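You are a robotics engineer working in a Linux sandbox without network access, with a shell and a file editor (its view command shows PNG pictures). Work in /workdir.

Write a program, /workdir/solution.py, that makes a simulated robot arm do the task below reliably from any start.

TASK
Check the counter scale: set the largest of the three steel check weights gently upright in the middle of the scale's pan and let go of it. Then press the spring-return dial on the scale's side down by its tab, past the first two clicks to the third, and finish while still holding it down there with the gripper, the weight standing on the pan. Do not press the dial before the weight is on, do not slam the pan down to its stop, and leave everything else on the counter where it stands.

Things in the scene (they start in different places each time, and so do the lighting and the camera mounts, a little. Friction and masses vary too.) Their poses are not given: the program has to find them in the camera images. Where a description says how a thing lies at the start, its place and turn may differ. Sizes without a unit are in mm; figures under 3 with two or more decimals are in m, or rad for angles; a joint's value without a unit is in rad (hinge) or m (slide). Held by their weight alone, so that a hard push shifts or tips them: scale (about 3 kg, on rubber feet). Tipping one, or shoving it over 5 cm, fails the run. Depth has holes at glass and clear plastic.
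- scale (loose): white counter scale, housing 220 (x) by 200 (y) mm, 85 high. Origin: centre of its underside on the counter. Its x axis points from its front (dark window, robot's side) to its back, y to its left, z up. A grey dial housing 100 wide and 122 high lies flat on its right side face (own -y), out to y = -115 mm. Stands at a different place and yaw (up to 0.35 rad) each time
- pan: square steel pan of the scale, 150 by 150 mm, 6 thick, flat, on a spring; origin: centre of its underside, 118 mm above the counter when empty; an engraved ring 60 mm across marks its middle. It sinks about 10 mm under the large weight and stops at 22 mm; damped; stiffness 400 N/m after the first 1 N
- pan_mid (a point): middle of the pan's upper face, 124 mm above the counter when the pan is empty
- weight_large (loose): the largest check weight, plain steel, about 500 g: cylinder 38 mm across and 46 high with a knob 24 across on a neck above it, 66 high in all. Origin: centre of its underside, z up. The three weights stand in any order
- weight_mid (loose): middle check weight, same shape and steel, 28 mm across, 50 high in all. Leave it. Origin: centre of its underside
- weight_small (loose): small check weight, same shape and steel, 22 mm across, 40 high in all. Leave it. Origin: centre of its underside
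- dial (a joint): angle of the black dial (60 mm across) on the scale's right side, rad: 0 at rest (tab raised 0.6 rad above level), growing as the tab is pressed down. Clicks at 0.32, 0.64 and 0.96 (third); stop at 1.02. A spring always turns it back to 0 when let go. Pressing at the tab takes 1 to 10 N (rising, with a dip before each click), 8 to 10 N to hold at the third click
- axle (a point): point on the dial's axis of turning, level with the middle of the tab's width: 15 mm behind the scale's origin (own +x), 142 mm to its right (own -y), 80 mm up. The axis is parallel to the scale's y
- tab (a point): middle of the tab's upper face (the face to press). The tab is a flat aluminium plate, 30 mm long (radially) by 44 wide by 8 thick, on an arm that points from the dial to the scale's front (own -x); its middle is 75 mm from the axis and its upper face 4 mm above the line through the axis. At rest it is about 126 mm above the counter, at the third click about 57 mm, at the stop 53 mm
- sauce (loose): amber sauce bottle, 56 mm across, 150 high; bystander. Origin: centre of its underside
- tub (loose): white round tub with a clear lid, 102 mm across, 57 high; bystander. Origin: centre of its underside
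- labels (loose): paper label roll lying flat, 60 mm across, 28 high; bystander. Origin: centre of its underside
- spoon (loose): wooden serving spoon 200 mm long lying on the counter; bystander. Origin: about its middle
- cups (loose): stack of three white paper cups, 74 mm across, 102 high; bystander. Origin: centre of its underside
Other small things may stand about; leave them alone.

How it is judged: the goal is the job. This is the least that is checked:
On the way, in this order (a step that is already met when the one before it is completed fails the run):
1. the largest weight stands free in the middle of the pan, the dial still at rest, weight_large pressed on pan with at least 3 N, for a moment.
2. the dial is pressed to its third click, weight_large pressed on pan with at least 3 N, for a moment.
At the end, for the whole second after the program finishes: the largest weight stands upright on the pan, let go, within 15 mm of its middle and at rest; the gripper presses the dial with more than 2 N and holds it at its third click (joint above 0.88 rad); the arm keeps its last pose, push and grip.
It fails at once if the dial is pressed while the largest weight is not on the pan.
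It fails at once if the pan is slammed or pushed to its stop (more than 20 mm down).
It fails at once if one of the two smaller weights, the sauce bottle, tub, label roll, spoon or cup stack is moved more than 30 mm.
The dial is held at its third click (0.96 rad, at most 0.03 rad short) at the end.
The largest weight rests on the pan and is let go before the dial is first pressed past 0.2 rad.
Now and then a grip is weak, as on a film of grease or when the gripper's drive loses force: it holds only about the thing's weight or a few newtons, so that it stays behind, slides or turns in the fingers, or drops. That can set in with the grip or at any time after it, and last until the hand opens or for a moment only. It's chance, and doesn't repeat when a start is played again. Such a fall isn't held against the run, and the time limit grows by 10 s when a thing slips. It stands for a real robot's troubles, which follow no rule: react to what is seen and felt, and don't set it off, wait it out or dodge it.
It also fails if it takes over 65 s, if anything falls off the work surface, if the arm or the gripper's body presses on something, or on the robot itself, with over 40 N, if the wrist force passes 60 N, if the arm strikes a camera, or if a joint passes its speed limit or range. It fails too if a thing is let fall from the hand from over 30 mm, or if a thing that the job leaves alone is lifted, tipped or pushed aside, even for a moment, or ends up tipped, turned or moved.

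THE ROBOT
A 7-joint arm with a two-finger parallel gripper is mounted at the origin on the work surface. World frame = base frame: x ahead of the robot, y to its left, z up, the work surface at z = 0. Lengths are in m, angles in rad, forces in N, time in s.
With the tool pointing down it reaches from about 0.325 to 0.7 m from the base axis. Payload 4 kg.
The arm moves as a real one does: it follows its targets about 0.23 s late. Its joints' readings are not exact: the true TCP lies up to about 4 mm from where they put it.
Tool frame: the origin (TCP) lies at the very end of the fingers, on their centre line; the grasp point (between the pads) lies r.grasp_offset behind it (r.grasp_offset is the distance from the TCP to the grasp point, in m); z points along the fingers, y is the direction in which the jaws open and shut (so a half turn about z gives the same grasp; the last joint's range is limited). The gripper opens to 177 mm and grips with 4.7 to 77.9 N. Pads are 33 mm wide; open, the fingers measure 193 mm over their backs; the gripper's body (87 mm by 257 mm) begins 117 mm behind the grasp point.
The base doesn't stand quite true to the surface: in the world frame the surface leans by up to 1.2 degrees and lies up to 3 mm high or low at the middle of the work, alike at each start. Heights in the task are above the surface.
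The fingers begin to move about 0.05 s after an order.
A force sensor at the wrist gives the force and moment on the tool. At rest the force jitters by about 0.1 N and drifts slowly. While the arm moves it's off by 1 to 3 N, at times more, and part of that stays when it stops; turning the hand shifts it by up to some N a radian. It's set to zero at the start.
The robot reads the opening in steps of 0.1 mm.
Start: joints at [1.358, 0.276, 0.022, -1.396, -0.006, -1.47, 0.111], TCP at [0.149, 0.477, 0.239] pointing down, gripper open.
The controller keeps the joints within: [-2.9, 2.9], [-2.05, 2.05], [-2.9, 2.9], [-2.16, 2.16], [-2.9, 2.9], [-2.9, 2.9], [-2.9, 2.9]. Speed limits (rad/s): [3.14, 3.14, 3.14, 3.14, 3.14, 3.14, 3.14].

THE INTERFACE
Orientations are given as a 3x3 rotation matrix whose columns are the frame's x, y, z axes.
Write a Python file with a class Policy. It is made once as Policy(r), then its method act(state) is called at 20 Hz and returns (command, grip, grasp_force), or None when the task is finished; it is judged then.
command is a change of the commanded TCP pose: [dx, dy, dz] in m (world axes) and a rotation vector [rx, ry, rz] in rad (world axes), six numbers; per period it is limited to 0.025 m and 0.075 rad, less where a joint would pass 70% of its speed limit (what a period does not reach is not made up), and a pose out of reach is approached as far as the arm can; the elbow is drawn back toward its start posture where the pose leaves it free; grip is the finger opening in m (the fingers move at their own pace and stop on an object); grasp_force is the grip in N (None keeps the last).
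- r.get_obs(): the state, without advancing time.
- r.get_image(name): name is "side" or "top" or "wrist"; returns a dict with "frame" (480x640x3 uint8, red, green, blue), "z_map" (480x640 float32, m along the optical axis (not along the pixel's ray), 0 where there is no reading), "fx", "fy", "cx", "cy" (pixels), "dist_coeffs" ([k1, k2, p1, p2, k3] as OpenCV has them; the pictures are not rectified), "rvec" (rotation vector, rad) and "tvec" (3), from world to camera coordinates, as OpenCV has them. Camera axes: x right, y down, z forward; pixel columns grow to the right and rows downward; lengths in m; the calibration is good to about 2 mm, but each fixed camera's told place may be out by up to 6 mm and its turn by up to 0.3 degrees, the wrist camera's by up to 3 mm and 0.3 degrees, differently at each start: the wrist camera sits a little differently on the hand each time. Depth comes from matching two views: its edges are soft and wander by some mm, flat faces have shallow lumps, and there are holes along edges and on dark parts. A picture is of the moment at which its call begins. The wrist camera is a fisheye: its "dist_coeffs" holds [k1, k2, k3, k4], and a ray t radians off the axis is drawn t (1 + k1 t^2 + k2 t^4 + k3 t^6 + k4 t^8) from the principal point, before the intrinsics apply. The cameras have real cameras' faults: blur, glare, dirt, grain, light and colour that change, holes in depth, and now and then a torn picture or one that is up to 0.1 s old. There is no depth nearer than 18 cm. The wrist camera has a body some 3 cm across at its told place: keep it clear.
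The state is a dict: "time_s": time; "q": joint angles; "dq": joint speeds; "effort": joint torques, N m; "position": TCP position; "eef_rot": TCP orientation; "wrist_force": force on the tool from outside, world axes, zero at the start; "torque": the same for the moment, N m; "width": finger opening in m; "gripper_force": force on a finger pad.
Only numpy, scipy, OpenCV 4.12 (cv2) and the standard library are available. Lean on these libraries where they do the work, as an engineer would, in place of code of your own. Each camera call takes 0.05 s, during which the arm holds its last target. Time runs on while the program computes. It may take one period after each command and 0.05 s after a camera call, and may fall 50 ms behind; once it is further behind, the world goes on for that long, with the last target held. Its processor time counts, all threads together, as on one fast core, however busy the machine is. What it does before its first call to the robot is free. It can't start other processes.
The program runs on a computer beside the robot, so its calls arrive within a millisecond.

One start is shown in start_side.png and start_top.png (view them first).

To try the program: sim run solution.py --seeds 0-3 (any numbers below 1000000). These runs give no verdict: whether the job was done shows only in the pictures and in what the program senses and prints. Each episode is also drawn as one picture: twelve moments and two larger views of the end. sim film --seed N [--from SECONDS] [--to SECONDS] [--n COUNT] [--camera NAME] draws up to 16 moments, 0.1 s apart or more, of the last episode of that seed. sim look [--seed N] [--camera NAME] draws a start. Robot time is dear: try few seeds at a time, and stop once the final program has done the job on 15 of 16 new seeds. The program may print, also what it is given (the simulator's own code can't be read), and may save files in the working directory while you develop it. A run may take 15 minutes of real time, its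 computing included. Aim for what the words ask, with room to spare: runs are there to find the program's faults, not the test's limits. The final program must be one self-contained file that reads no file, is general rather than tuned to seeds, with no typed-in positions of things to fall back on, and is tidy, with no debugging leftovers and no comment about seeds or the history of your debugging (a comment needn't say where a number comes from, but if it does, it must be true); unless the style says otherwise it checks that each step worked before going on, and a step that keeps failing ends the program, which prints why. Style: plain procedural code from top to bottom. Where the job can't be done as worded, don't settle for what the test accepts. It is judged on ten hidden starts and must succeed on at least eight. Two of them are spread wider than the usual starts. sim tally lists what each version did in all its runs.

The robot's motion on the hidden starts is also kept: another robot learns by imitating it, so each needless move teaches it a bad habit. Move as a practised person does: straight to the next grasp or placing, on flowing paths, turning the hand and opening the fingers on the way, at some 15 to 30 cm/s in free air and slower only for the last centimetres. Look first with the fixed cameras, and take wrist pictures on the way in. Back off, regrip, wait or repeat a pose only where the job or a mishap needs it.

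View /workdir/start_side.png

View /workdir/start_top.png

```bash
cd /workdir; ls -la; sim --help; sim run --help; sim look --help; sim film --help; python3 -c "import numpy,scipy,cv2;print(numpy.__version__,scipy.__version__,cv2.__version__)"; nproc
```

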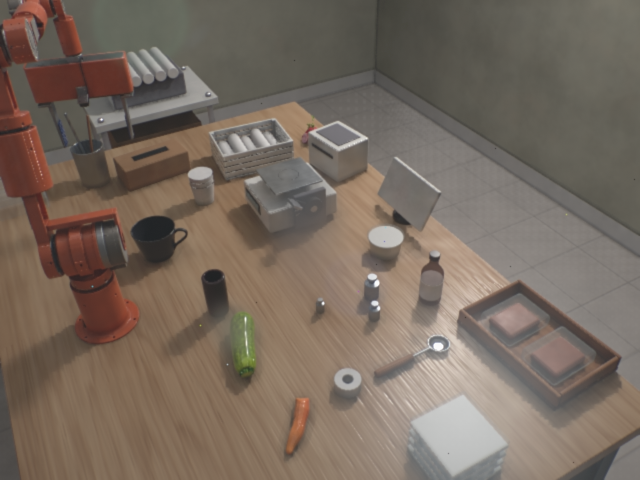

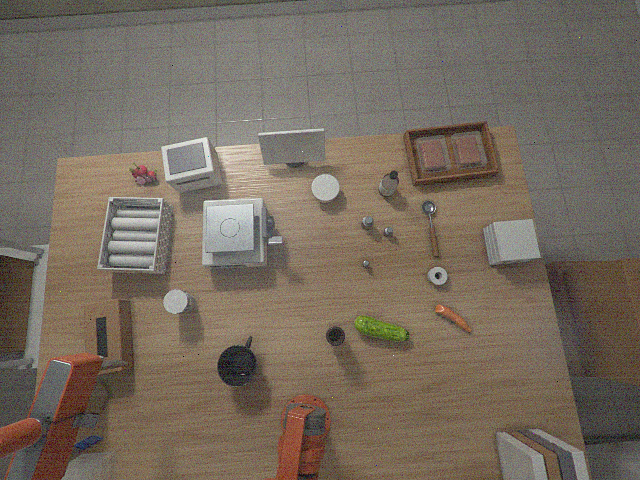

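```text
total 1024
drwxr-xr-x  3 agent agent   4096 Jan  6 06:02 .
drwxr-xr-x 23 root  root    4096 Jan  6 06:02 ..
drwxr-xr-x  2 agent agent   4096 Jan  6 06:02 pics
-rw-r--r--  1 agent agent 332103 Jan  1  1970 start_side.png
-rw-r--r--  1 agent agent 697909 Jan  1  1970 start_top.png
usage: sim [-h] {run,look,film,tally} ...

positional arguments:
  {run,look,film,tally}

options:
  -h, --help            show this help message and exit
usage: sim run [-h] [--seeds SEEDS] [--film] program

positional arguments:
  program

options:
  -h, --help     show this help message and exit
  --seeds SEEDS
  --film
usage: sim look [-h] [--seed SEED] [--camera CAMERA]

options:
  -h, --help       show this help message and exit
  --seed SEED
  --camera CAMERA
usage: sim film [-h] [--seed SEED] [--from START] [--to STOP] [--n N]
                [--camera CAMERA]

options:
  -h, --help       show this help message and exit
  --seed SEED
  --from START
  --to STOP
  --n N
  --camera CAMERA
2.3.5 1.16.1 4.12.0
4
```

```bash
cd /workdir; mkdir -p data; cat > cap.py <<'E'
import numpy as np, pickle, os, glob
class Policy:
    def __init__(s,r): s.r=r
    def act(s,st):
        r=s.r
        d={'st':st,'go':r.grasp_offset}
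        for n in ['top','side','wrist']:
            d[n]=[r.get_image(n) for i in range(3)]
        k=len(glob.glob('/workdir/data/cap*.pkl'))
        pickle.dump(d,open('/workdir/data/cap%d.pkl'%k,'wb'))
        print(k,st,r.grasp_offset,[a for a in dir(r) if a[0]!='_'])
        for n in ['top','side','wrist']:
            print(n,{a:b for a,b in d[n][0].items() if a not in('frame','z_map')})
        return None
E
sim run cap.py --seeds 0-7; ls data pics
```

```text
seed 0: ran (1.75 s)
  peaks (forces smoothed over 0.04 s; joint_speed as a share of its limit): {'wrist_N': 0.01, 'joint_speed': 0.0}
  printed:
    3 {'time_s': 0.0, 'q': array([ 1.3583942 ,  0.2797914 ,  0.02613518, -1.3963315 , -0.00611931,
           -1.47151009,  0.11177306]), 'dq': array([-0.00093535, -0.00036771, -0.00069605,  0.00085521,  0.00031853,
            0.00138584,  0.00011969]), 'effort': array([  0.07815473, -21.31794364,  -0.69692253,  15.45205572,
            -1.60553278,   0.09717227,   0.02699436]), 'position': array([0.14671207, 0.47746432, 0.23631773]), 'eef_rot': array([[ 2.93993923e-01,  9.55804722e-01, -2.21499275e-03],
           [ 9.55788229e-01, -2.94001906e-01, -5.63380710e-03],
           [-6.03603152e-03, -4.60758946e-04, -9.99981677e-01]]), 'wrist_force': array([0., 0., 0.]), 'torque': array([-0.00241758, -0.00156378, -0.00363643]), 'gripper_force': 0.0, 'width': 0.17745899999999998} 0.0115 ['MotionError', 'get_image', 'get_obs', 'grasp_offset']
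    top {'fx': 366.73, 'fy': 366.79, 'cx': 320.78, 'cy': 231.74, 'dist_coeffs': array([-3.283e-02,  3.659e-02, -2.300e-04,  3.000e-05, -1.260e-02]), 'rvec': array([ 2.08533455, -2.1359393 ,  0.24102504]), 'tvec': array([-0.07395656,  0.57654959,  1.11577835])}
    side {'fx': 606.2666666666667, 'fy': 605.7466666666667, 'cx': 319.56666666666666, 'cy': 234.35333333333332, 'dist_coeffs': array([0., 0., 0., 0., 0.]), 'rvec': array([ 2.19365491, -0.52576694,  0.26663827]), 'tvec': array([-0.54427947,  0.18641522,  1.50507074])}
    wrist {'fx': 213.9, 'fy': 214.26, 'cx': 331.92, 'cy': 242.73, 'dist_coeffs': array([-0.01834, -0.00674,  0.00143, -0.0001 ]), 'rvec': array([-2.87066793,  0.43297703,  0.05316006]), 'tvec': array([-0.01482499,  0.45307334,  0.5866559 ])}
seed 1: ran (1.75 s)
  peaks (forces smoothed over 0.04 s; joint_speed as a share of its limit): {'wrist_N': 0.01, 'joint_speed': 0.0}
  printed:
    2 {'time_s': 0.0, 'q': array([ 1.35840221,  0.27979875,  0.026124  , -1.39633948, -0.00611705,
           -1.47148889,  0.11175722]), 'dq': array([-7.95042783e-04, -1.13797440e-05,  1.13450821e-03,  1.68525446e-03,
            4.38973373e-04,  6.57546014e-04,  3.94574676e-04]), 'effort': array([  0.08057664, -21.29992236,  -0.68825904,  15.47350805,
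            -1.58947965,   0.1040937 ,   0.0267122 ]), 'position': array([0.14671323, 0.47746815, 0.23631128]), 'eef_rot': array([[ 2.93981594e-01,  9.55808518e-01, -2.21330433e-03],
           [ 9.55792059e-01, -2.93989564e-01, -5.62822045e-03],
           [-6.03018942e-03, -4.60865482e-04, -9.99981712e-01]]), 'wrist_force': array([0., 0., 0.]), 'torque': array([ 0.00358846, -0.00821024,  0.00242908]), 'gripper_force': 0.0, 'width': 0.17745899999999998} 0.0115 ['MotionError', 'get_image', 'get_obs', 'grasp_offset']
    top {'fx': 366.73, 'fy': 366.79, 'cx': 320.78, 'cy': 231.74, 'dist_coeffs': array([-3.283e-02,  3.659e-02, -2.300e-04,  3.000e-05, -1.260e-02]), 'rvec': array([ 2.06219696, -2.14481166,  0.24251207]), 'tvec': array([-0.05010536,  0.57344991,  1.13602522])}
    side {'fx': 606.2666666666667, 'fy': 605.7466666666667, 'cx': 319.56666666666666, 'cy': 234.35333333333332, 'dist_coeffs': array([0., 0., 0., 0., 0.]), 'rvec': array([ 2.19105659, -0.5678288 ,  0.24592223]), 'tvec': array([-0.53091912,  0.21059499,  1.50568735])}
    wrist {'fx': 213.9, 'fy': 214.26, 'cx': 331.92, 'cy': 242.73, 'dist_coeffs': array([-0.01834, -0.00674,  0.00143, -0.0001 ]), 'rvec': array([-2.87066793,  0.43297703,  0.05316006]), 'tvec': array([-0.01483117,  0.45307242,  0.58665696])}
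seed 2: ran (1.75 s)
  peaks (forces smoothed over 0.04 s; joint_speed as a share of its limit): {'wrist_N': 0.01, 'joint_speed': 0.0}
  printed:
    0 {'time_s': 0.0, 'q': array([ 1.358413  ,  0.27979902,  0.02612916, -1.39633225, -0.00612577,
           -1.47148246,  0.11176256]), 'dq': array([6.22235989e-04, 3.71439170e-04, 6.73565143e-04, 1.55725837e-04,
           3.20529280e-04, 1.67977563e-04, 9.79858147e-05]), 'effort': array([ 7.78296199e-02, -2.13164639e+01, -7.15193284e-01,  1.54518592e+01,
           -1.60059566e+00,  9.83953453e-02,  7.50149173e-03]), 'position': array([0.14671016, 0.47747569, 0.23631411]), 'eef_rot': array([[ 2.93970891e-01,  9.55811833e-01, -2.20359952e-03],
           [ 9.55795440e-01, -2.93978798e-01, -5.61641061e-03],
           [-6.01604326e-03, -4.55129139e-04, -9.99981800e-01]]), 'wrist_force': array([0., 0., 0.]), 'torque': array([ 0.00090374,  0.00471488, -0.0025679 ]), 'gripper_force': 0.0, 'width': 0.17745899999999998} 0.0115 ['MotionError', 'get_image', 'get_obs', 'grasp_offset']
    top {'fx': 366.73, 'fy': 366.79, 'cx': 320.78, 'cy': 231.74, 'dist_coeffs': array([-3.283e-02,  3.659e-02, -2.300e-04,  3.000e-05, -1.260e-02]), 'rvec': array([ 2.00716344, -2.21576566,  0.26039238]), 'tvec': array([-0.02875279,  0.58365316,  1.13945571])}
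    side {'fx': 606.2666666666667, 'fy': 605.7466666666667, 'cx': 319.56666666666666, 'cy': 234.35333333333332, 'dist_coeffs': array([0., 0., 0., 0., 0.]), 'rvec': array([ 2.2107991 , -0.54740971,  0.27558171]), 'tvec': array([-0.55439429,  0.19658781,  1.51197185])}
    wrist {'fx': 213.9, 'fy': 214.26, 'cx': 331.92, 'cy': 242.73, 'dist_coeffs': array([-0.01834, -0.00674,  0.00143, -0.0001 ]), 'rvec': array([-2.87067417,  0.4329779 ,  0.05315384]), 'tvec': array([-0.01484236,  0.45307759,  0.58665969])}
seed 3: ran (1.75 s)
  peaks (forces smoothed over 0.04 s; joint_speed as a share of its limit): {'wrist_N': 0.01, 'joint_speed': 0.0}
  printed:
    1 {'time_s': 0.0, 'q': array([ 1.35840523,  0.27979758,  0.02612115, -1.39633316, -0.00610626,
           -1.47149311,  0.11176509]), 'dq': array([ 1.21403289e-04,  5.60802974e-04, -9.07769434e-05,  3.79121818e-04,
           -1.44317388e-04, -6.54546134e-04, -2.71371021e-05]), 'effort': array([  0.09612592, -21.30876814,  -0.70578457,  15.43540116,
            -1.60106418,   0.10885535,   0.03047332]), 'position': array([0.14670916, 0.47746977, 0.23631374]), 'eef_rot': array([[ 2.93989919e-01,  9.55805936e-01, -2.22244239e-03],
           [ 9.55789511e-01, -2.93997942e-01, -5.62319412e-03],
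           [-6.02807581e-03, -4.71024743e-04, -9.99981720e-01]]), 'wrist_force': array([0., 0., 0.]), 'torque': array([-0.00238828, -0.00332014, -0.00507707]), 'gripper_force': 0.0, 'width': 0.17745899999999998} 0.0115 ['MotionError', 'get_image', 'get_obs', 'grasp_offset']
    top {'fx': 366.73, 'fy': 366.79, 'cx': 320.78, 'cy': 231.74, 'dist_coeffs': array([-3.283e-02,  3.659e-02, -2.300e-04,  3.000e-05, -1.260e-02]), 'rvec': array([ 2.14670039, -2.09717202,  0.20396948]), 'tvec': array([-0.07405316,  0.55464702,  1.15736219])}
    side {'fx': 606.2666666666667, 'fy': 605.7466666666667, 'cx': 319.56666666666666, 'cy': 234.35333333333332, 'dist_coeffs': array([0., 0., 0., 0., 0.]), 'rvec': array([ 2.19563897, -0.54106757,  0.27831756]), 'tvec': array([-0.53523397,  0.19087621,  1.48966997])}
    wrist {'fx': 213.9, 'fy': 214.26, 'cx': 331.92, 'cy': 242.73, 'dist_coeffs': array([-0.01834, -0.00674,  0.00143, -0.0001 ]), 'rvec': array([-2.8706792 ,  0.43297788,  0.05314855]), 'tvec': array([-0.01483386,  0.45308   ,  0.58665669])}
seed 4: ran (1.75 s)
  peaks (forces smoothed over 0.04 s; joint_speed as a share of its limit): {'wrist_N': 0.01, 'joint_speed': 0.0}
  printed:
    5 {'time_s': 0.0, 'q': array([ 1.3584041 ,  0.27979908,  0.02612689, -1.39632674, -0.00611538,
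           -1.47149366,  0.11174769]), 'dq': array([-2.53284342e-04, -3.96413044e-04, -3.41916451e-04,  1.08149871e-03,
            2.23670511e-04, -2.62948632e-04, -2.96248148e-05]), 'effort': array([ 8.42968720e-02, -2.13310486e+01, -7.12370132e-01,  1.54551640e+01,
           -1.60926228e+00,  1.22120004e-01,  3.13583702e-03]), 'position': array([0.14671111, 0.47747265, 0.23631568]), 'eef_rot': array([[ 2.93968273e-01,  9.55812613e-01, -2.21427695e-03],
           [ 9.55796202e-01, -2.93976246e-01, -5.62024672e-03],
           [-6.02284753e-03, -4.64223280e-04, -9.99981755e-01]]), 'wrist_force': array([0., 0., 0.]), 'torque': array([ 0.00943024, -0.00677319,  0.010127  ]), 'gripper_force': 0.0, 'width': 0.17745899999999998} 0.0115 ['MotionError', 'get_image', 'get_obs', 'grasp_offset']
    top {'fx': 366.73, 'fy': 366.79, 'cx': 320.78, 'cy': 231.74, 'dist_coeffs': array([-3.283e-02,  3.659e-02, -2.300e-04,  3.000e-05, -1.260e-02]), 'rvec': array([ 2.19188811, -2.01109846,  0.24242166]), 'tvec': array([-0.11720281,  0.56560022,  1.13991298])}
    side {'fx': 606.2666666666667, 'fy': 605.7466666666667, 'cx': 319.56666666666666, 'cy': 234.35333333333332, 'dist_coeffs': array([0., 0., 0., 0., 0.]), 'rvec': array([ 2.21127677, -0.50087246,  0.24104257]), 'tvec': array([-0.52570451,  0.17879829,  1.54330973])}
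    wrist {'fx': 213.9, 'fy': 214.26, 'cx': 331.92, 'cy': 242.73, 'dist_coeffs': array([-0.01834, -0.00674,  0.00143, -0.0001 ]), 'rvec': array([-2.8706792 ,  0.43297788,  0.05314855]), 'tvec': array([-0.01483531,  0.45308085,  0.58665749])}
seed 5: ran (1.75 s)
  peaks (forces smoothed over 0.04 s; joint_speed as a share of its limit): {'wrist_N': 0.01, 'joint_speed': 0.0}
  printed:
    4 {'time_s': 0.0, 'q': array([ 1.35840583,  0.27979058,  0.02612481, -1.39634539, -0.00611385,
           -1.47150373,  0.11174527]), 'dq': array([-0.00044648, -0.00082085,  0.00039034,  0.00084026,  0.00027861,
           -0.00128087, -0.00058592]), 'effort': array([  0.09181351, -21.33542563,  -0.69585334,  15.42710607,
            -1.61251427,   0.09391979,   0.03434858]), 'position': array([0.14670836, 0.47746089, 0.236313  ]), 'eef_rot': array([[ 2.93966200e-01,  9.55813240e-01, -2.21875337e-03],
           [ 9.55796712e-01, -2.93974209e-01, -5.63999811e-03],
           [-6.04304113e-03, -4.62708360e-04, -9.99981634e-01]]), 'wrist_force': array([0., 0., 0.]), 'torque': array([-0.00079696,  0.00213322,  0.00341957]), 'gripper_force': 0.0, 'width': 0.17745899999999998} 0.0115 ['MotionError', 'get_image', 'get_obs', 'grasp_offset']
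    top {'fx': 366.73, 'fy': 366.79, 'cx': 320.78, 'cy': 231.74, 'dist_coeffs': array([-3.283e-02,  3.659e-02, -2.300e-04,  3.000e-05, -1.260e-02]), 'rvec': array([ 2.00396921, -2.22193434,  0.24688474]), 'tvec': array([-0.0259726 ,  0.57108702,  1.1302939 ])}
    side {'fx': 606.2666666666667, 'fy': 605.7466666666667, 'cx': 319.56666666666666, 'cy': 234.35333333333332, 'dist_coeffs': array([0., 0., 0., 0., 0.]), 'rvec': array([ 2.17736274, -0.57036913,  0.25258362]), 'tvec': array([-0.52384941,  0.22918174,  1.51224237])}
    wrist {'fx': 213.9, 'fy': 214.26, 'cx': 331.92, 'cy': 242.73, 'dist_coeffs': array([-0.01834, -0.00674,  0.00143, -0.0001 ]), 'rvec': array([-2.87067417,  0.4329779 ,  0.05315384]), 'tvec': array([-0.01483843,  0.45307784,  0.58665886])}
seed 6: ran (1.75 s)
  peaks (forces smoothed over 0.04 s; joint_speed as a share of its limit): {'wrist_N': 0.01, 'joint_speed': 0.0}
  printed:
    6 {'time_s': 0.0, 'q': array([ 1.35839348,  0.27978927,  0.02612452, -1.3963366 , -0.00612843,
           -1.47148384,  0.11175913]), 'dq': array([ 8.73786480e-05, -4.71524847e-04, -2.07611152e-04,  1.15246867e-03,
            5.09669889e-05, -3.21568333e-04,  6.12389040e-05]), 'effort': array([ 9.95797989e-02, -2.13008562e+01, -6.96153447e-01,  1.54552886e+01,
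           -1.62047742e+00,  1.07632817e-01,  1.41300871e-02]), 'position': array([0.1467221 , 0.47746933, 0.23631763]), 'eef_rot': array([[ 2.93990267e-01,  9.55805884e-01, -2.19888844e-03],
           [ 9.55789508e-01, -2.93998144e-01, -5.61321934e-03],
           [-6.01161719e-03, -4.51442643e-04, -9.99981828e-01]]), 'wrist_force': array([0., 0., 0.]), 'torque': array([0.00414877, 0.00150978, 0.00192423]), 'gripper_force': 0.0, 'width': 0.17745899999999998} 0.0115 ['MotionError', 'get_image', 'get_obs', 'grasp_offset']
    top {'fx': 366.73, 'fy': 366.79, 'cx': 320.78, 'cy': 231.74, 'dist_coeffs': array([-3.283e-02,  3.659e-02, -2.300e-04,  3.000e-05, -1.260e-02]), 'rvec': array([ 2.14898124, -2.0932632 ,  0.22821068]), 'tvec': array([-0.10423439,  0.57626517,  1.1352893 ])}
    side {'fx': 606.2666666666667, 'fy': 605.7466666666667, 'cx': 319.56666666666666, 'cy': 234.35333333333332, 'dist_coeffs': array([0., 0., 0., 0., 0.]), 'rvec': array([ 2.19995681, -0.49191952,  0.27643401]), 'tvec': array([-0.54184983,  0.18595512,  1.51506261])}
    wrist {'fx': 213.9, 'fy': 214.26, 'cx': 331.92, 'cy': 242.73, 'dist_coeffs': array([-0.01834, -0.00674,  0.00143, -0.0001 ]), 'rvec': array([-2.87066793,  0.43297703,  0.05316006]), 'tvec': array([-0.01483031,  0.45307184,  0.58665644])}
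seed 7: ran (1.75 s)
  peaks (forces smoothed over 0.04 s; joint_speed as a share of its limit): {'wrist_N': 0.01, 'joint_speed': 0.0}
  printed:
    7 {'time_s': 0.0, 'q': array([ 1.35839642,  0.27979936,  0.02612281, -1.39634846, -0.00611531,
           -1.47150113,  0.11175871]), 'dq': array([ 6.75599868e-05,  1.13883335e-04,  8.85949730e-04,  3.05331637e-04,
            2.09249084e-04,  3.04616298e-04, -3.88925935e-04]), 'effort': array([  0.11513263, -21.32895992,  -0.72612563,  15.47196538,
            -1.61058731,   0.07779755,   0.02831889]), 'position': array([0.14671424, 0.47745873, 0.23630762]), 'eef_rot': array([[ 2.93989723e-01,  9.55806005e-01, -2.21879308e-03],
           [ 9.55789420e-01, -2.93997736e-01, -5.64940707e-03],
           [-6.05205735e-03, -4.59831326e-04, -9.99981580e-01]]), 'wrist_force': array([0., 0., 0.]), 'torque': array([-0.0050643 ,  0.00339149,  0.00918775]), 'gripper_force': 0.0, 'width': 0.17745899999999998} 0.0115 ['MotionError', 'get_image', 'get_obs', 'grasp_offset']
    top {'fx': 366.73, 'fy': 366.79, 'cx': 320.78, 'cy': 231.74, 'dist_coeffs': array([-3.283e-02,  3.659e-02, -2.300e-04,  3.000e-05, -1.260e-02]), 'rvec': array([ 2.21087722, -1.98575633,  0.24762603]), 'tvec': array([-0.12324114,  0.55993129,  1.11961235])}
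    side {'fx': 606.2666666666667, 'fy': 605.7466666666667, 'cx': 319.56666666666666, 'cy': 234.35333333333332, 'dist_coeffs': array([0., 0., 0., 0., 0.]), 'rvec': array([ 2.1918235 , -0.55704296,  0.238997  ]), 'tvec': array([-0.5111951 ,  0.19859288,  1.53326934])}
    wrist {'fx': 213.9, 'fy': 214.26, 'cx': 331.92, 'cy': 242.73, 'dist_coeffs': array([-0.01834, -0.00674,  0.00143, -0.0001 ]), 'rvec': array([-2.87066793,  0.43297703,  0.05316006]), 'tvec': array([-0.01483489,  0.45306959,  0.58665639])}
8 run
data:
cap0.pkl
cap1.pkl
cap2.pkl
cap3.pkl
cap4.pkl
cap5.pkl
cap6.pkl
cap7.pkl

pics:
```

```bash
cd /workdir; cat > v.py <<'E'
import pickle,numpy as np,cv2
D=[pickle.load(open(f'data/cap{k}.pkl','rb')) for k in range(8)]
def cloud(im,fish=False):
    K=np.array([[im['fx'],0,im['cx']],[0,im['fy'],im['cy']],[0,0,1]])
    u,v=np.meshgrid(np.arange(640.),np.arange(480.)); p=np.stack([u,v],-1).reshape(-1,1,2)
    n=cv2.fisheye.undistortPoints(p,K,im['dist_coeffs']) if fish else cv2.undistortPoints(p,K,im['dist_coeffs'])
    n=n.reshape(480,640,2); z=im['z_map']
    P=np.dstack([n*z[...,None],z]); R=cv2.Rodrigues(im['rvec'])[0]
    return (P-im['tvec'])@R
if __name__=='__main__':
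  for n in ['top','side']:
    ims=[d[n][0]['frame'][...,::-1] for d in D]
    cv2.imwrite(f'pics/all_{n}.png',np.vstack([np.hstack(ims[i:i+3]) for i in (0,3)]+[np.hstack(ims[6:]+[D[0]['wrist'][0]['frame'][...,::-1]])]))
  rows=[]
  for k in (0,1):
   o=[]
   for n in ['top','side']:
    im=D[k][n][0];P=cloud(im);h=cv2.applyColorMap(np.uint8(np.clip((P[...,2]+.02)/.17,0,1)*255),cv2.COLORMAP_TURBO);h[im['z_map']==0]=0
    o.append(cv2.resize(h,None,fx=1.5,fy=1.5,interpolation=0))
    print(n,-cv2.Rodrigues(im['rvec'])[0].T@im['tvec'])
   rows.append(np.hstack(o))
  cv2.imwrite('pics/h.png',np.vstack(rows))
  im=D[0]['wrist'][0];st=D[0]['st'];R=cv2.Rodrigues(im['rvec'])[0]
  print(st['eef_rot'].T@(-R.T@im['tvec']-st['position']), st['eef_rot'].T@R.T)
E
python3 v.py
```

View /workdir/pics/all_top.png

View /workdir/pics/all_side.png

View /workdir/pics/h.png

```text
top [ 0.31415502 -0.04542094  1.24059687]
side [-0.01522922 -1.17037366  1.12341098]
top [ 0.32718624 -0.06220996  1.24164549]
side [-0.03157731 -1.16511392  1.08790541]
[ 0.07900757  0.01575237 -0.22587703] [[-1.07655826e-03 -9.72575939e-01 -2.32583071e-01]
 [ 9.99999417e-01 -1.02665209e-03 -3.35624232e-04]
 [ 8.76381561e-05 -2.32583297e-01  9.72576476e-01]]
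```

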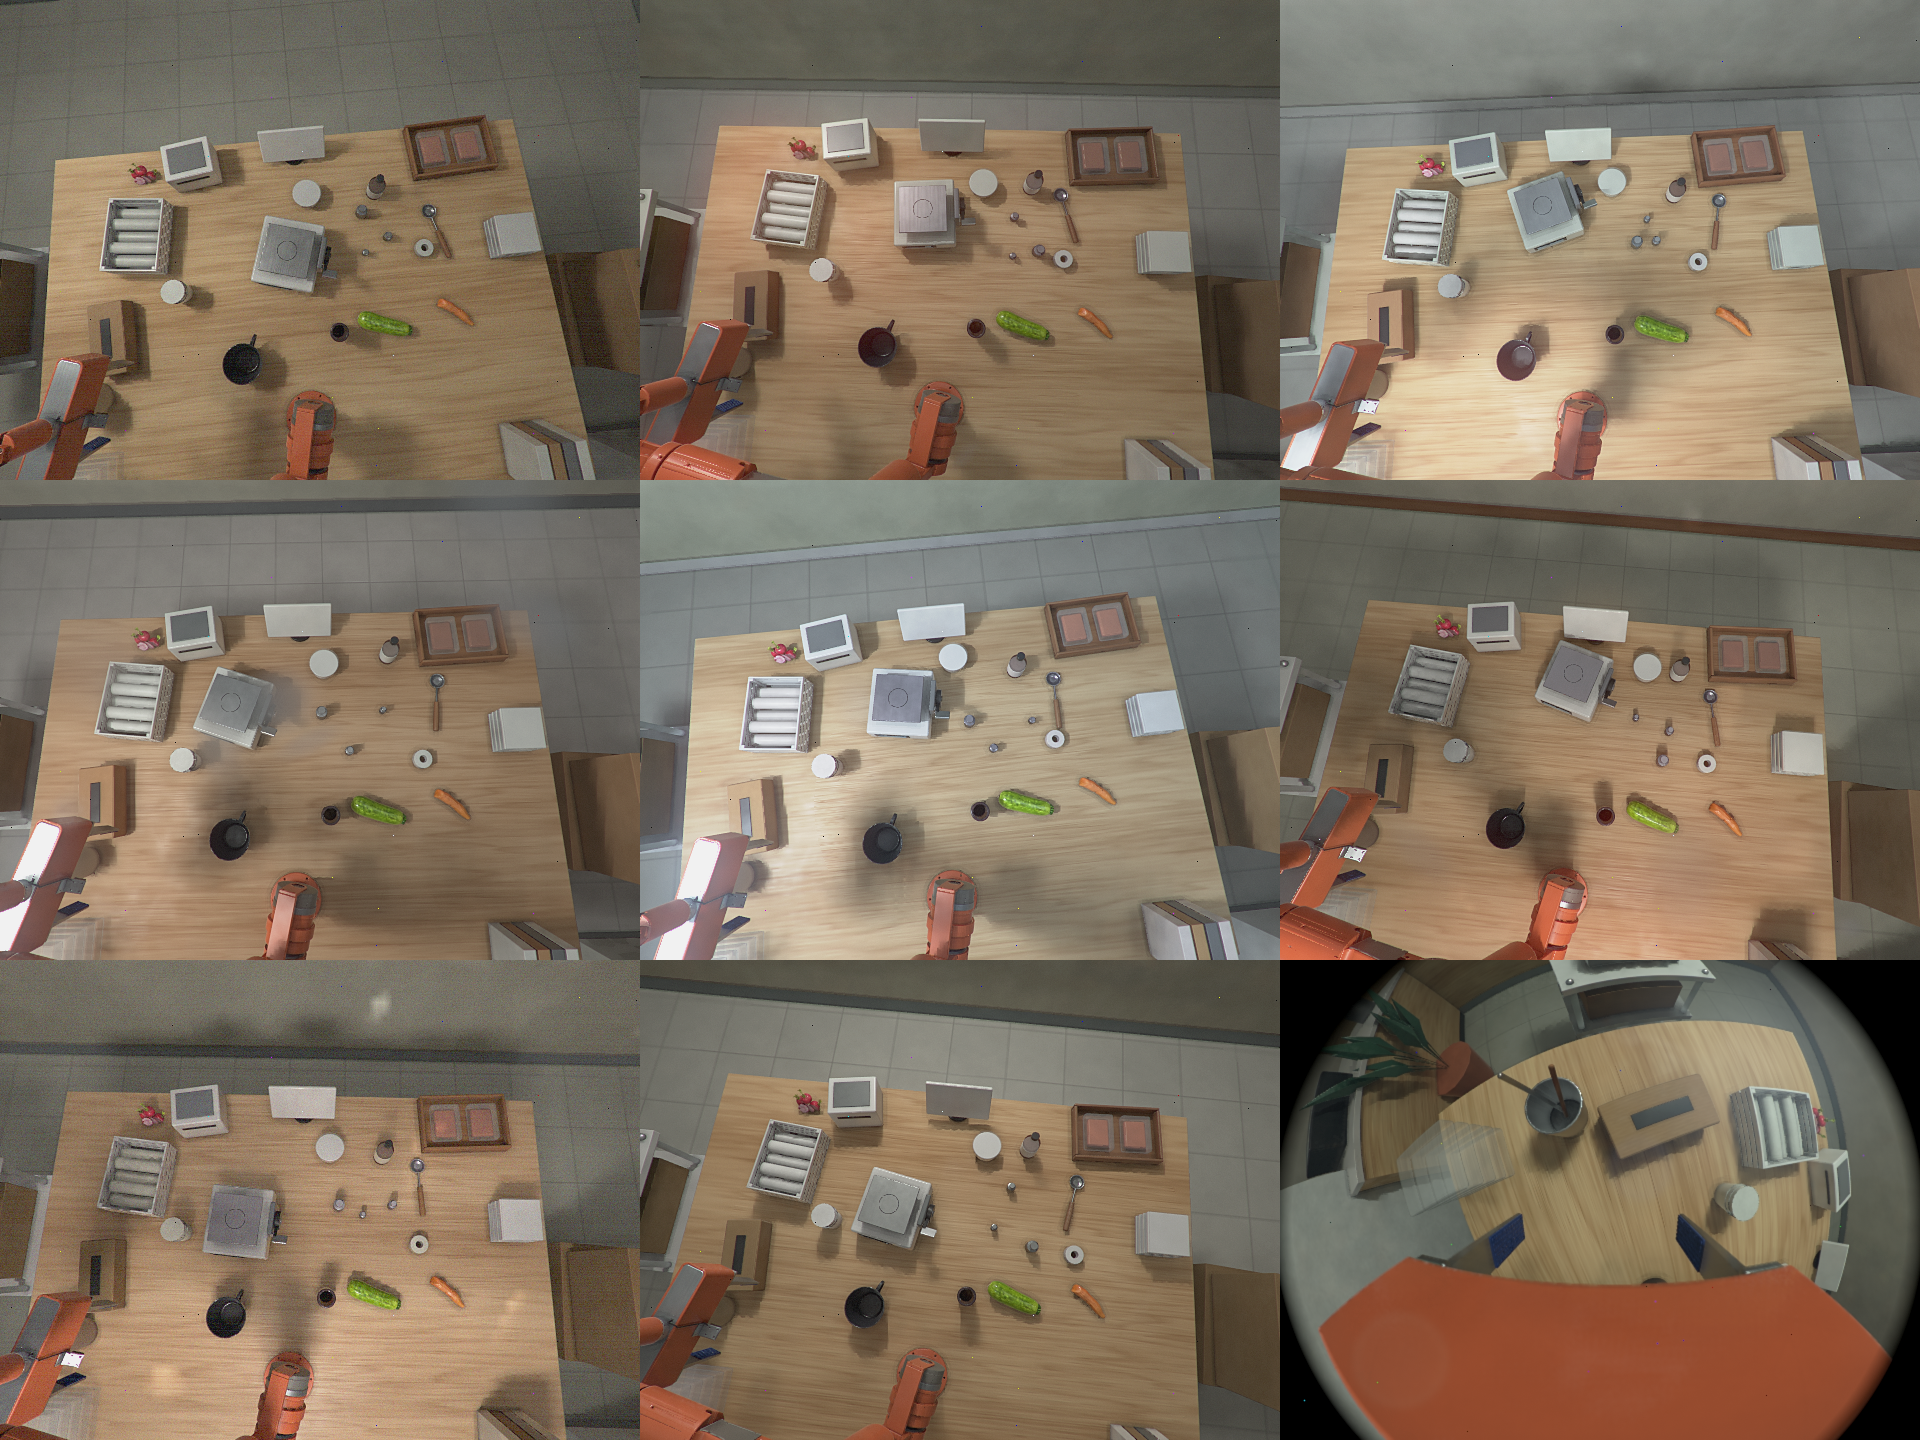

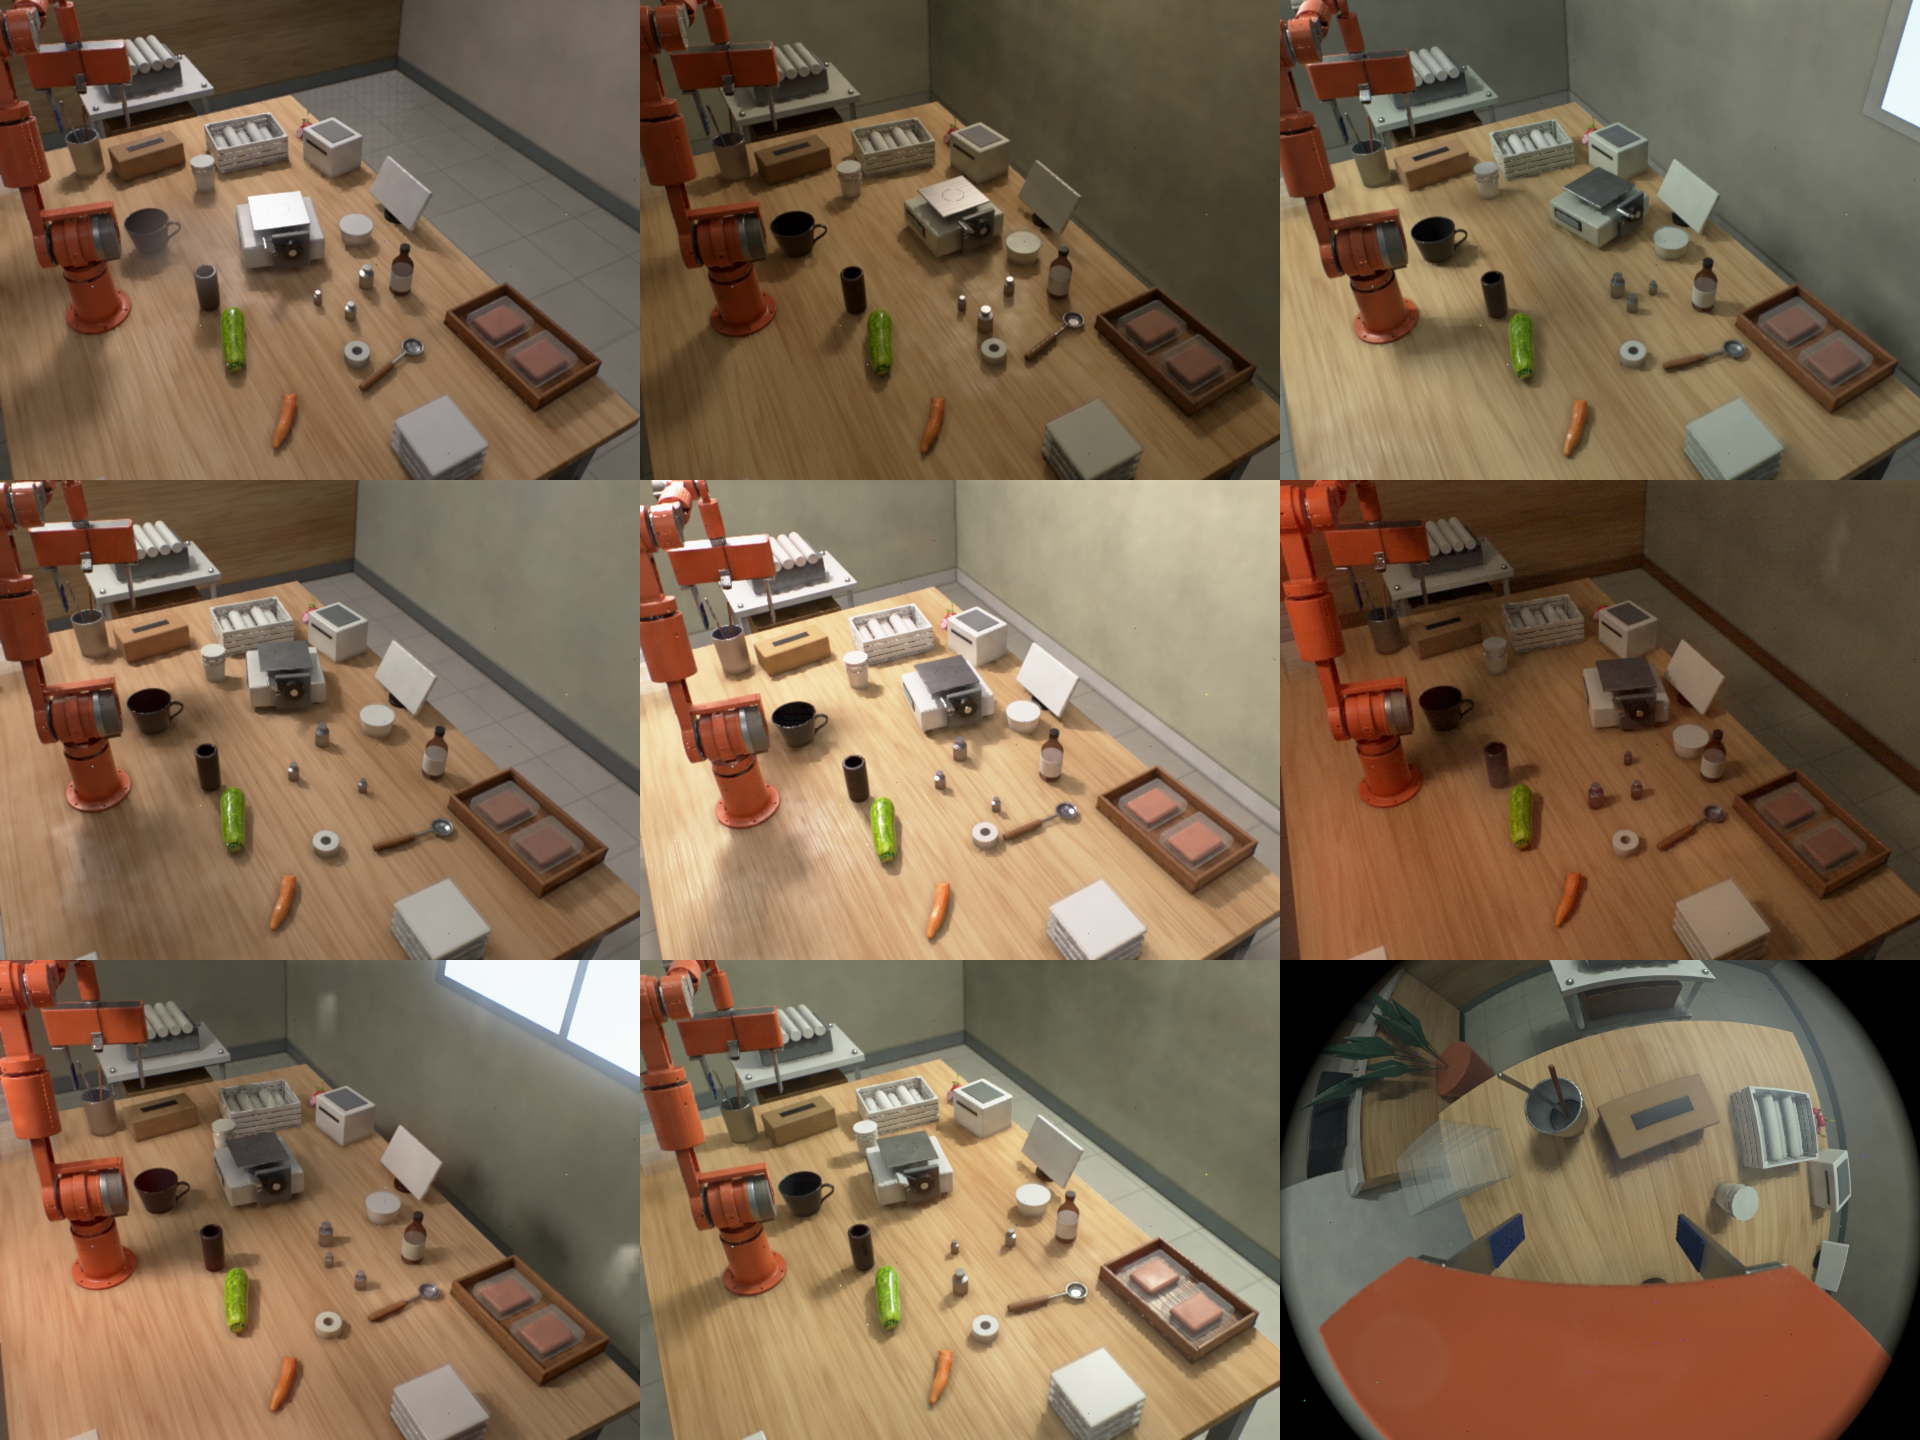

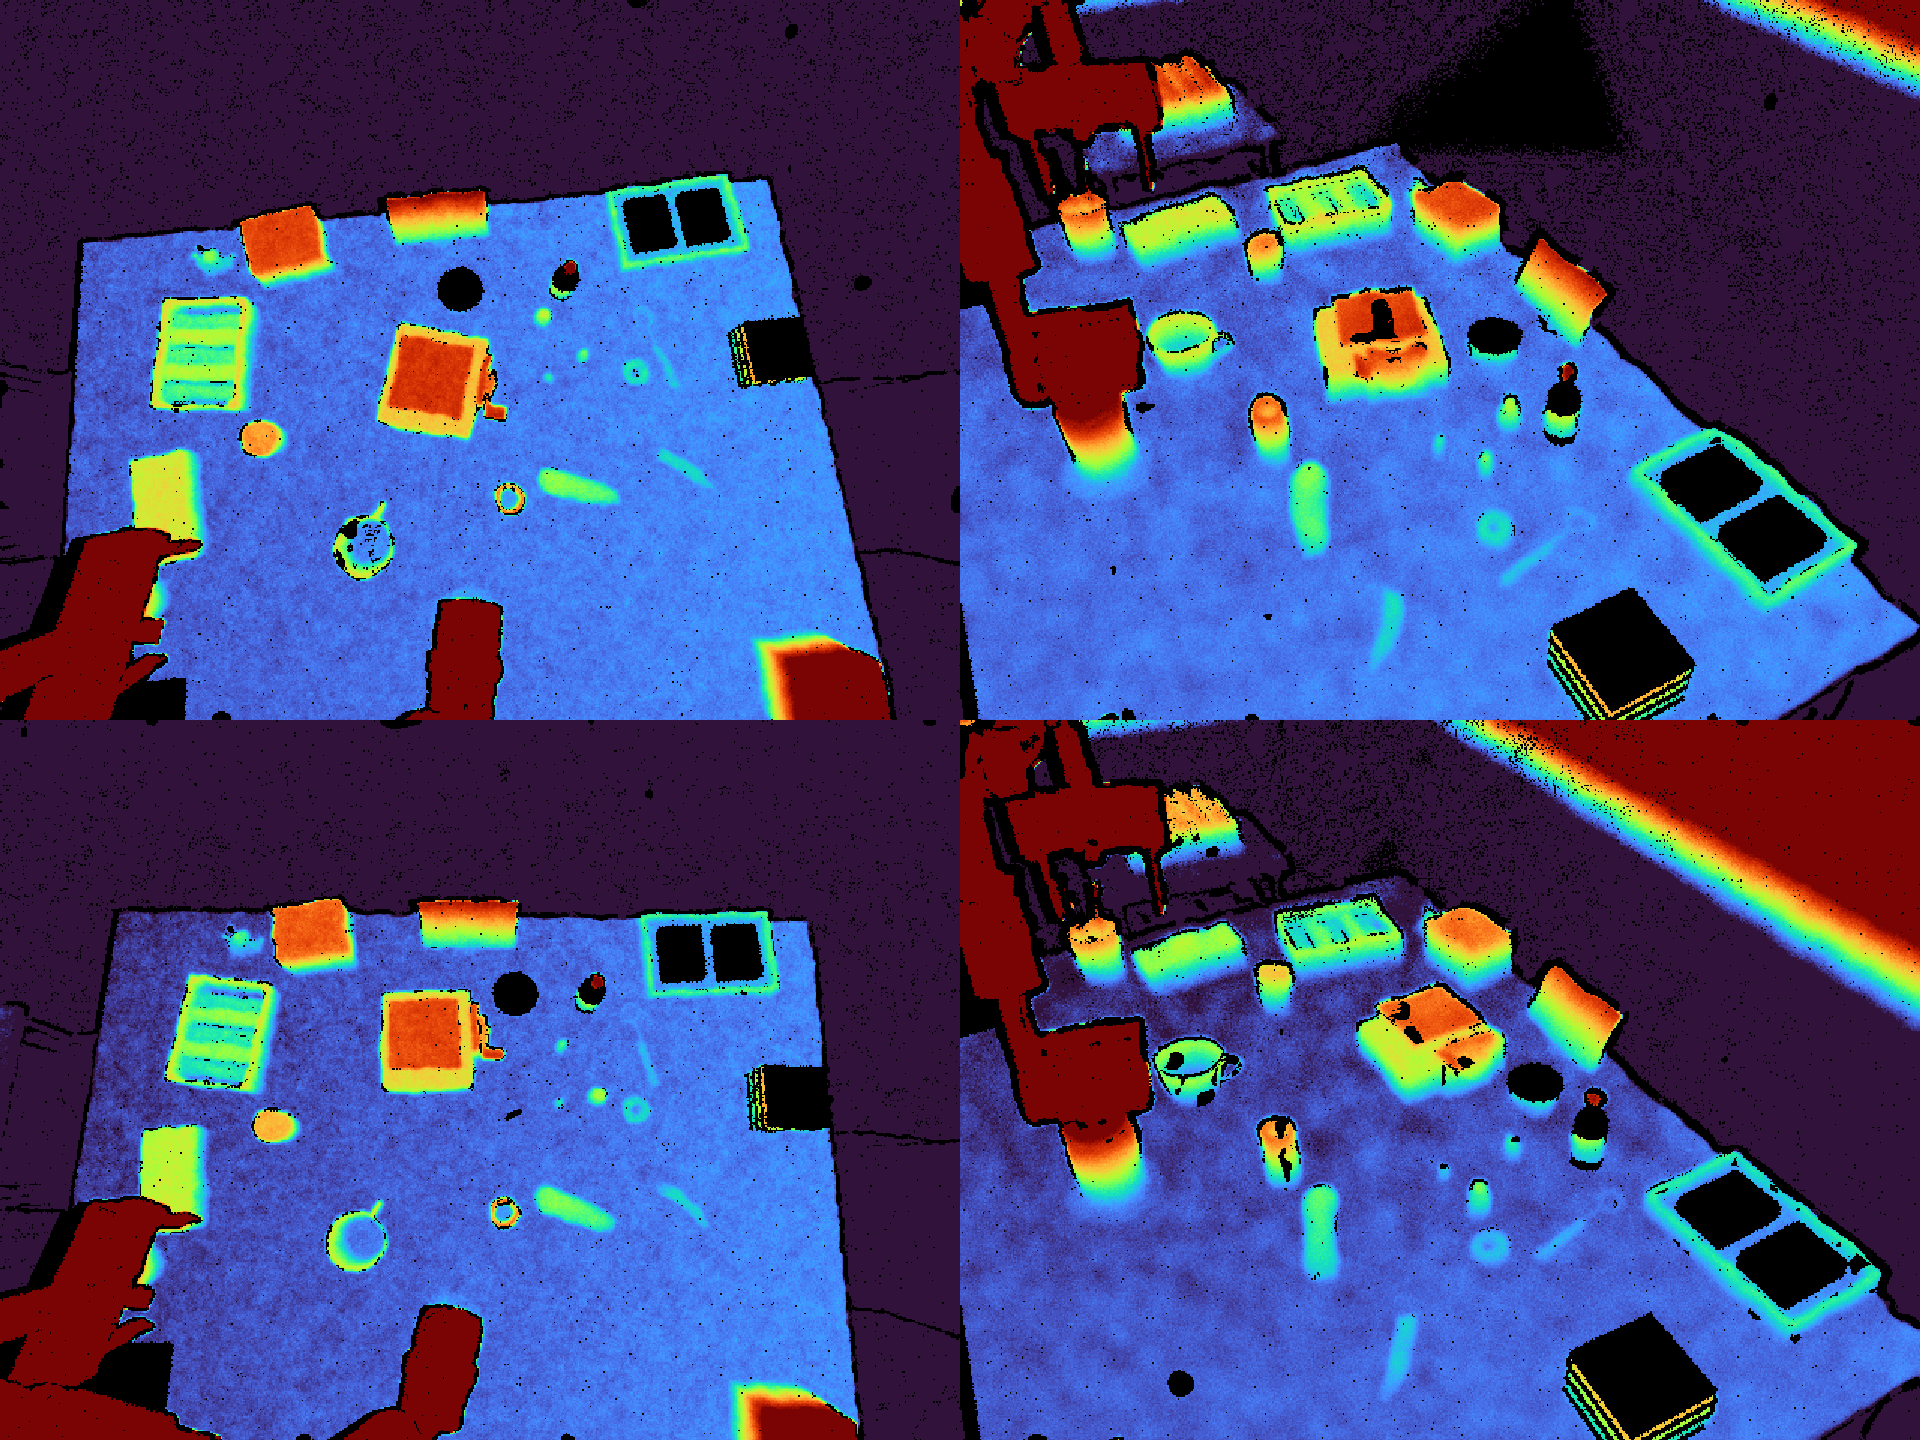

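```bash
cd /workdir; cat > v2.py <<'E'
from v import *
def plane(P,ok):
    m=ok&(P[...,0]>.2)&(P[...,0]<.75)&(abs(P[...,1])<.5)&(abs(P[...,2])<.03)
    p=P[m];A=np.c_[p[:,:2],np.ones(len(p))];k=np.ones(len(p),bool)
    for t in(.01,.006,.004,.004):
        c=np.linalg.lstsq(A[k],p[k,2],rcond=None)[0];r=p[:,2]-A@c;k=abs(r)<t
    return c,r[k].std()
if __name__=='__main__':
  o=[]
  for k,d in enumerate(D):
    for n in ['side','top']:
        im=dict(d[n][0]);Z=np.array([i['z_map'] for i in d[n]]);ok=(Z>0).all(0)
        P=cloud(im);c,s=plane(P,im['z_map']>0)
        print(k,n,c.round(4),'z@mid',round(c@[.5,0,1],4),s.round(4),'temporal',np.median(abs(Z[0]-Z[1])[ok&(Z[0]<1.5)]).round(4))
    H=P[...,2]-P[...,:2]@c[:2]-c[2]
    h=cv2.applyColorMap(np.uint8(np.clip((H+.01)/.16,0,1)*255),cv2.COLORMAP_TURBO);h[im['z_map']==0]=0
    if k in(0,2,4,6): o.append(cv2.resize(np.hstack([h[160:300,190:460],im['frame'][160:300,190:460,::-1]]),None,fx=3,fy=3,interpolation=0))
  cv2.imwrite('pics/h.png',np.vstack(o))
E
python3 v2.py
```

View /workdir/pics/h.png

```text
0 side [ 0.0046 -0.0073  0.0003] z@mid 0.0026 0.0021 temporal 0.0031
0 top [ 0.002  -0.009   0.0034] z@mid 0.0044 0.0021 temporal 0.0029
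1 side [-0.0009 -0.013  -0.0066] z@mid -0.0071 0.0021 temporal 0.0031
1 top [-0.0019 -0.0124 -0.0002] z@mid -0.0012 0.0021 temporal 0.0029
2 side [-0.0038 -0.0118 -0.0023] z@mid -0.0042 0.0021 temporal 0.0031
2 top [-0.0024 -0.0043 -0.0005] z@mid -0.0017 0.0021 temporal 0.0029
3 side [-0.0051 -0.0068 -0.0018] z@mid -0.0044 0.0021 temporal 0.0031
3 top [-0.0023 -0.008   0.0044] z@mid 0.0032 0.0021 temporal 0.0028
4 side [ 0.0005 -0.0033  0.0068] z@mid 0.007 0.0021 temporal 0.0031
4 top [-0.0026 -0.0094 -0.0019] z@mid -0.0031 0.0021 temporal 0.0029
5 side [-0.0031 -0.0062  0.0013] z@mid -0.0003 0.0021 temporal 0.0031
5 top [-0.0044 -0.0102 -0.007 ] z@mid -0.0092 0.0021 temporal 0.0029
6 side [ 0.0026 -0.0088 -0.0019] z@mid -0.0006 0.0021 temporal 0.0031
6 top [-0.0006 -0.0142 -0.0011] z@mid -0.0014 0.0021 temporal 0.0029
7 side [-0.0021 -0.0108 -0.0006] z@mid -0.0016 0.0021 temporal 0.0031
7 top [ 0.0016 -0.011  -0.0011] z@mid -0.0003 0.0021 temporal 0.0028
```

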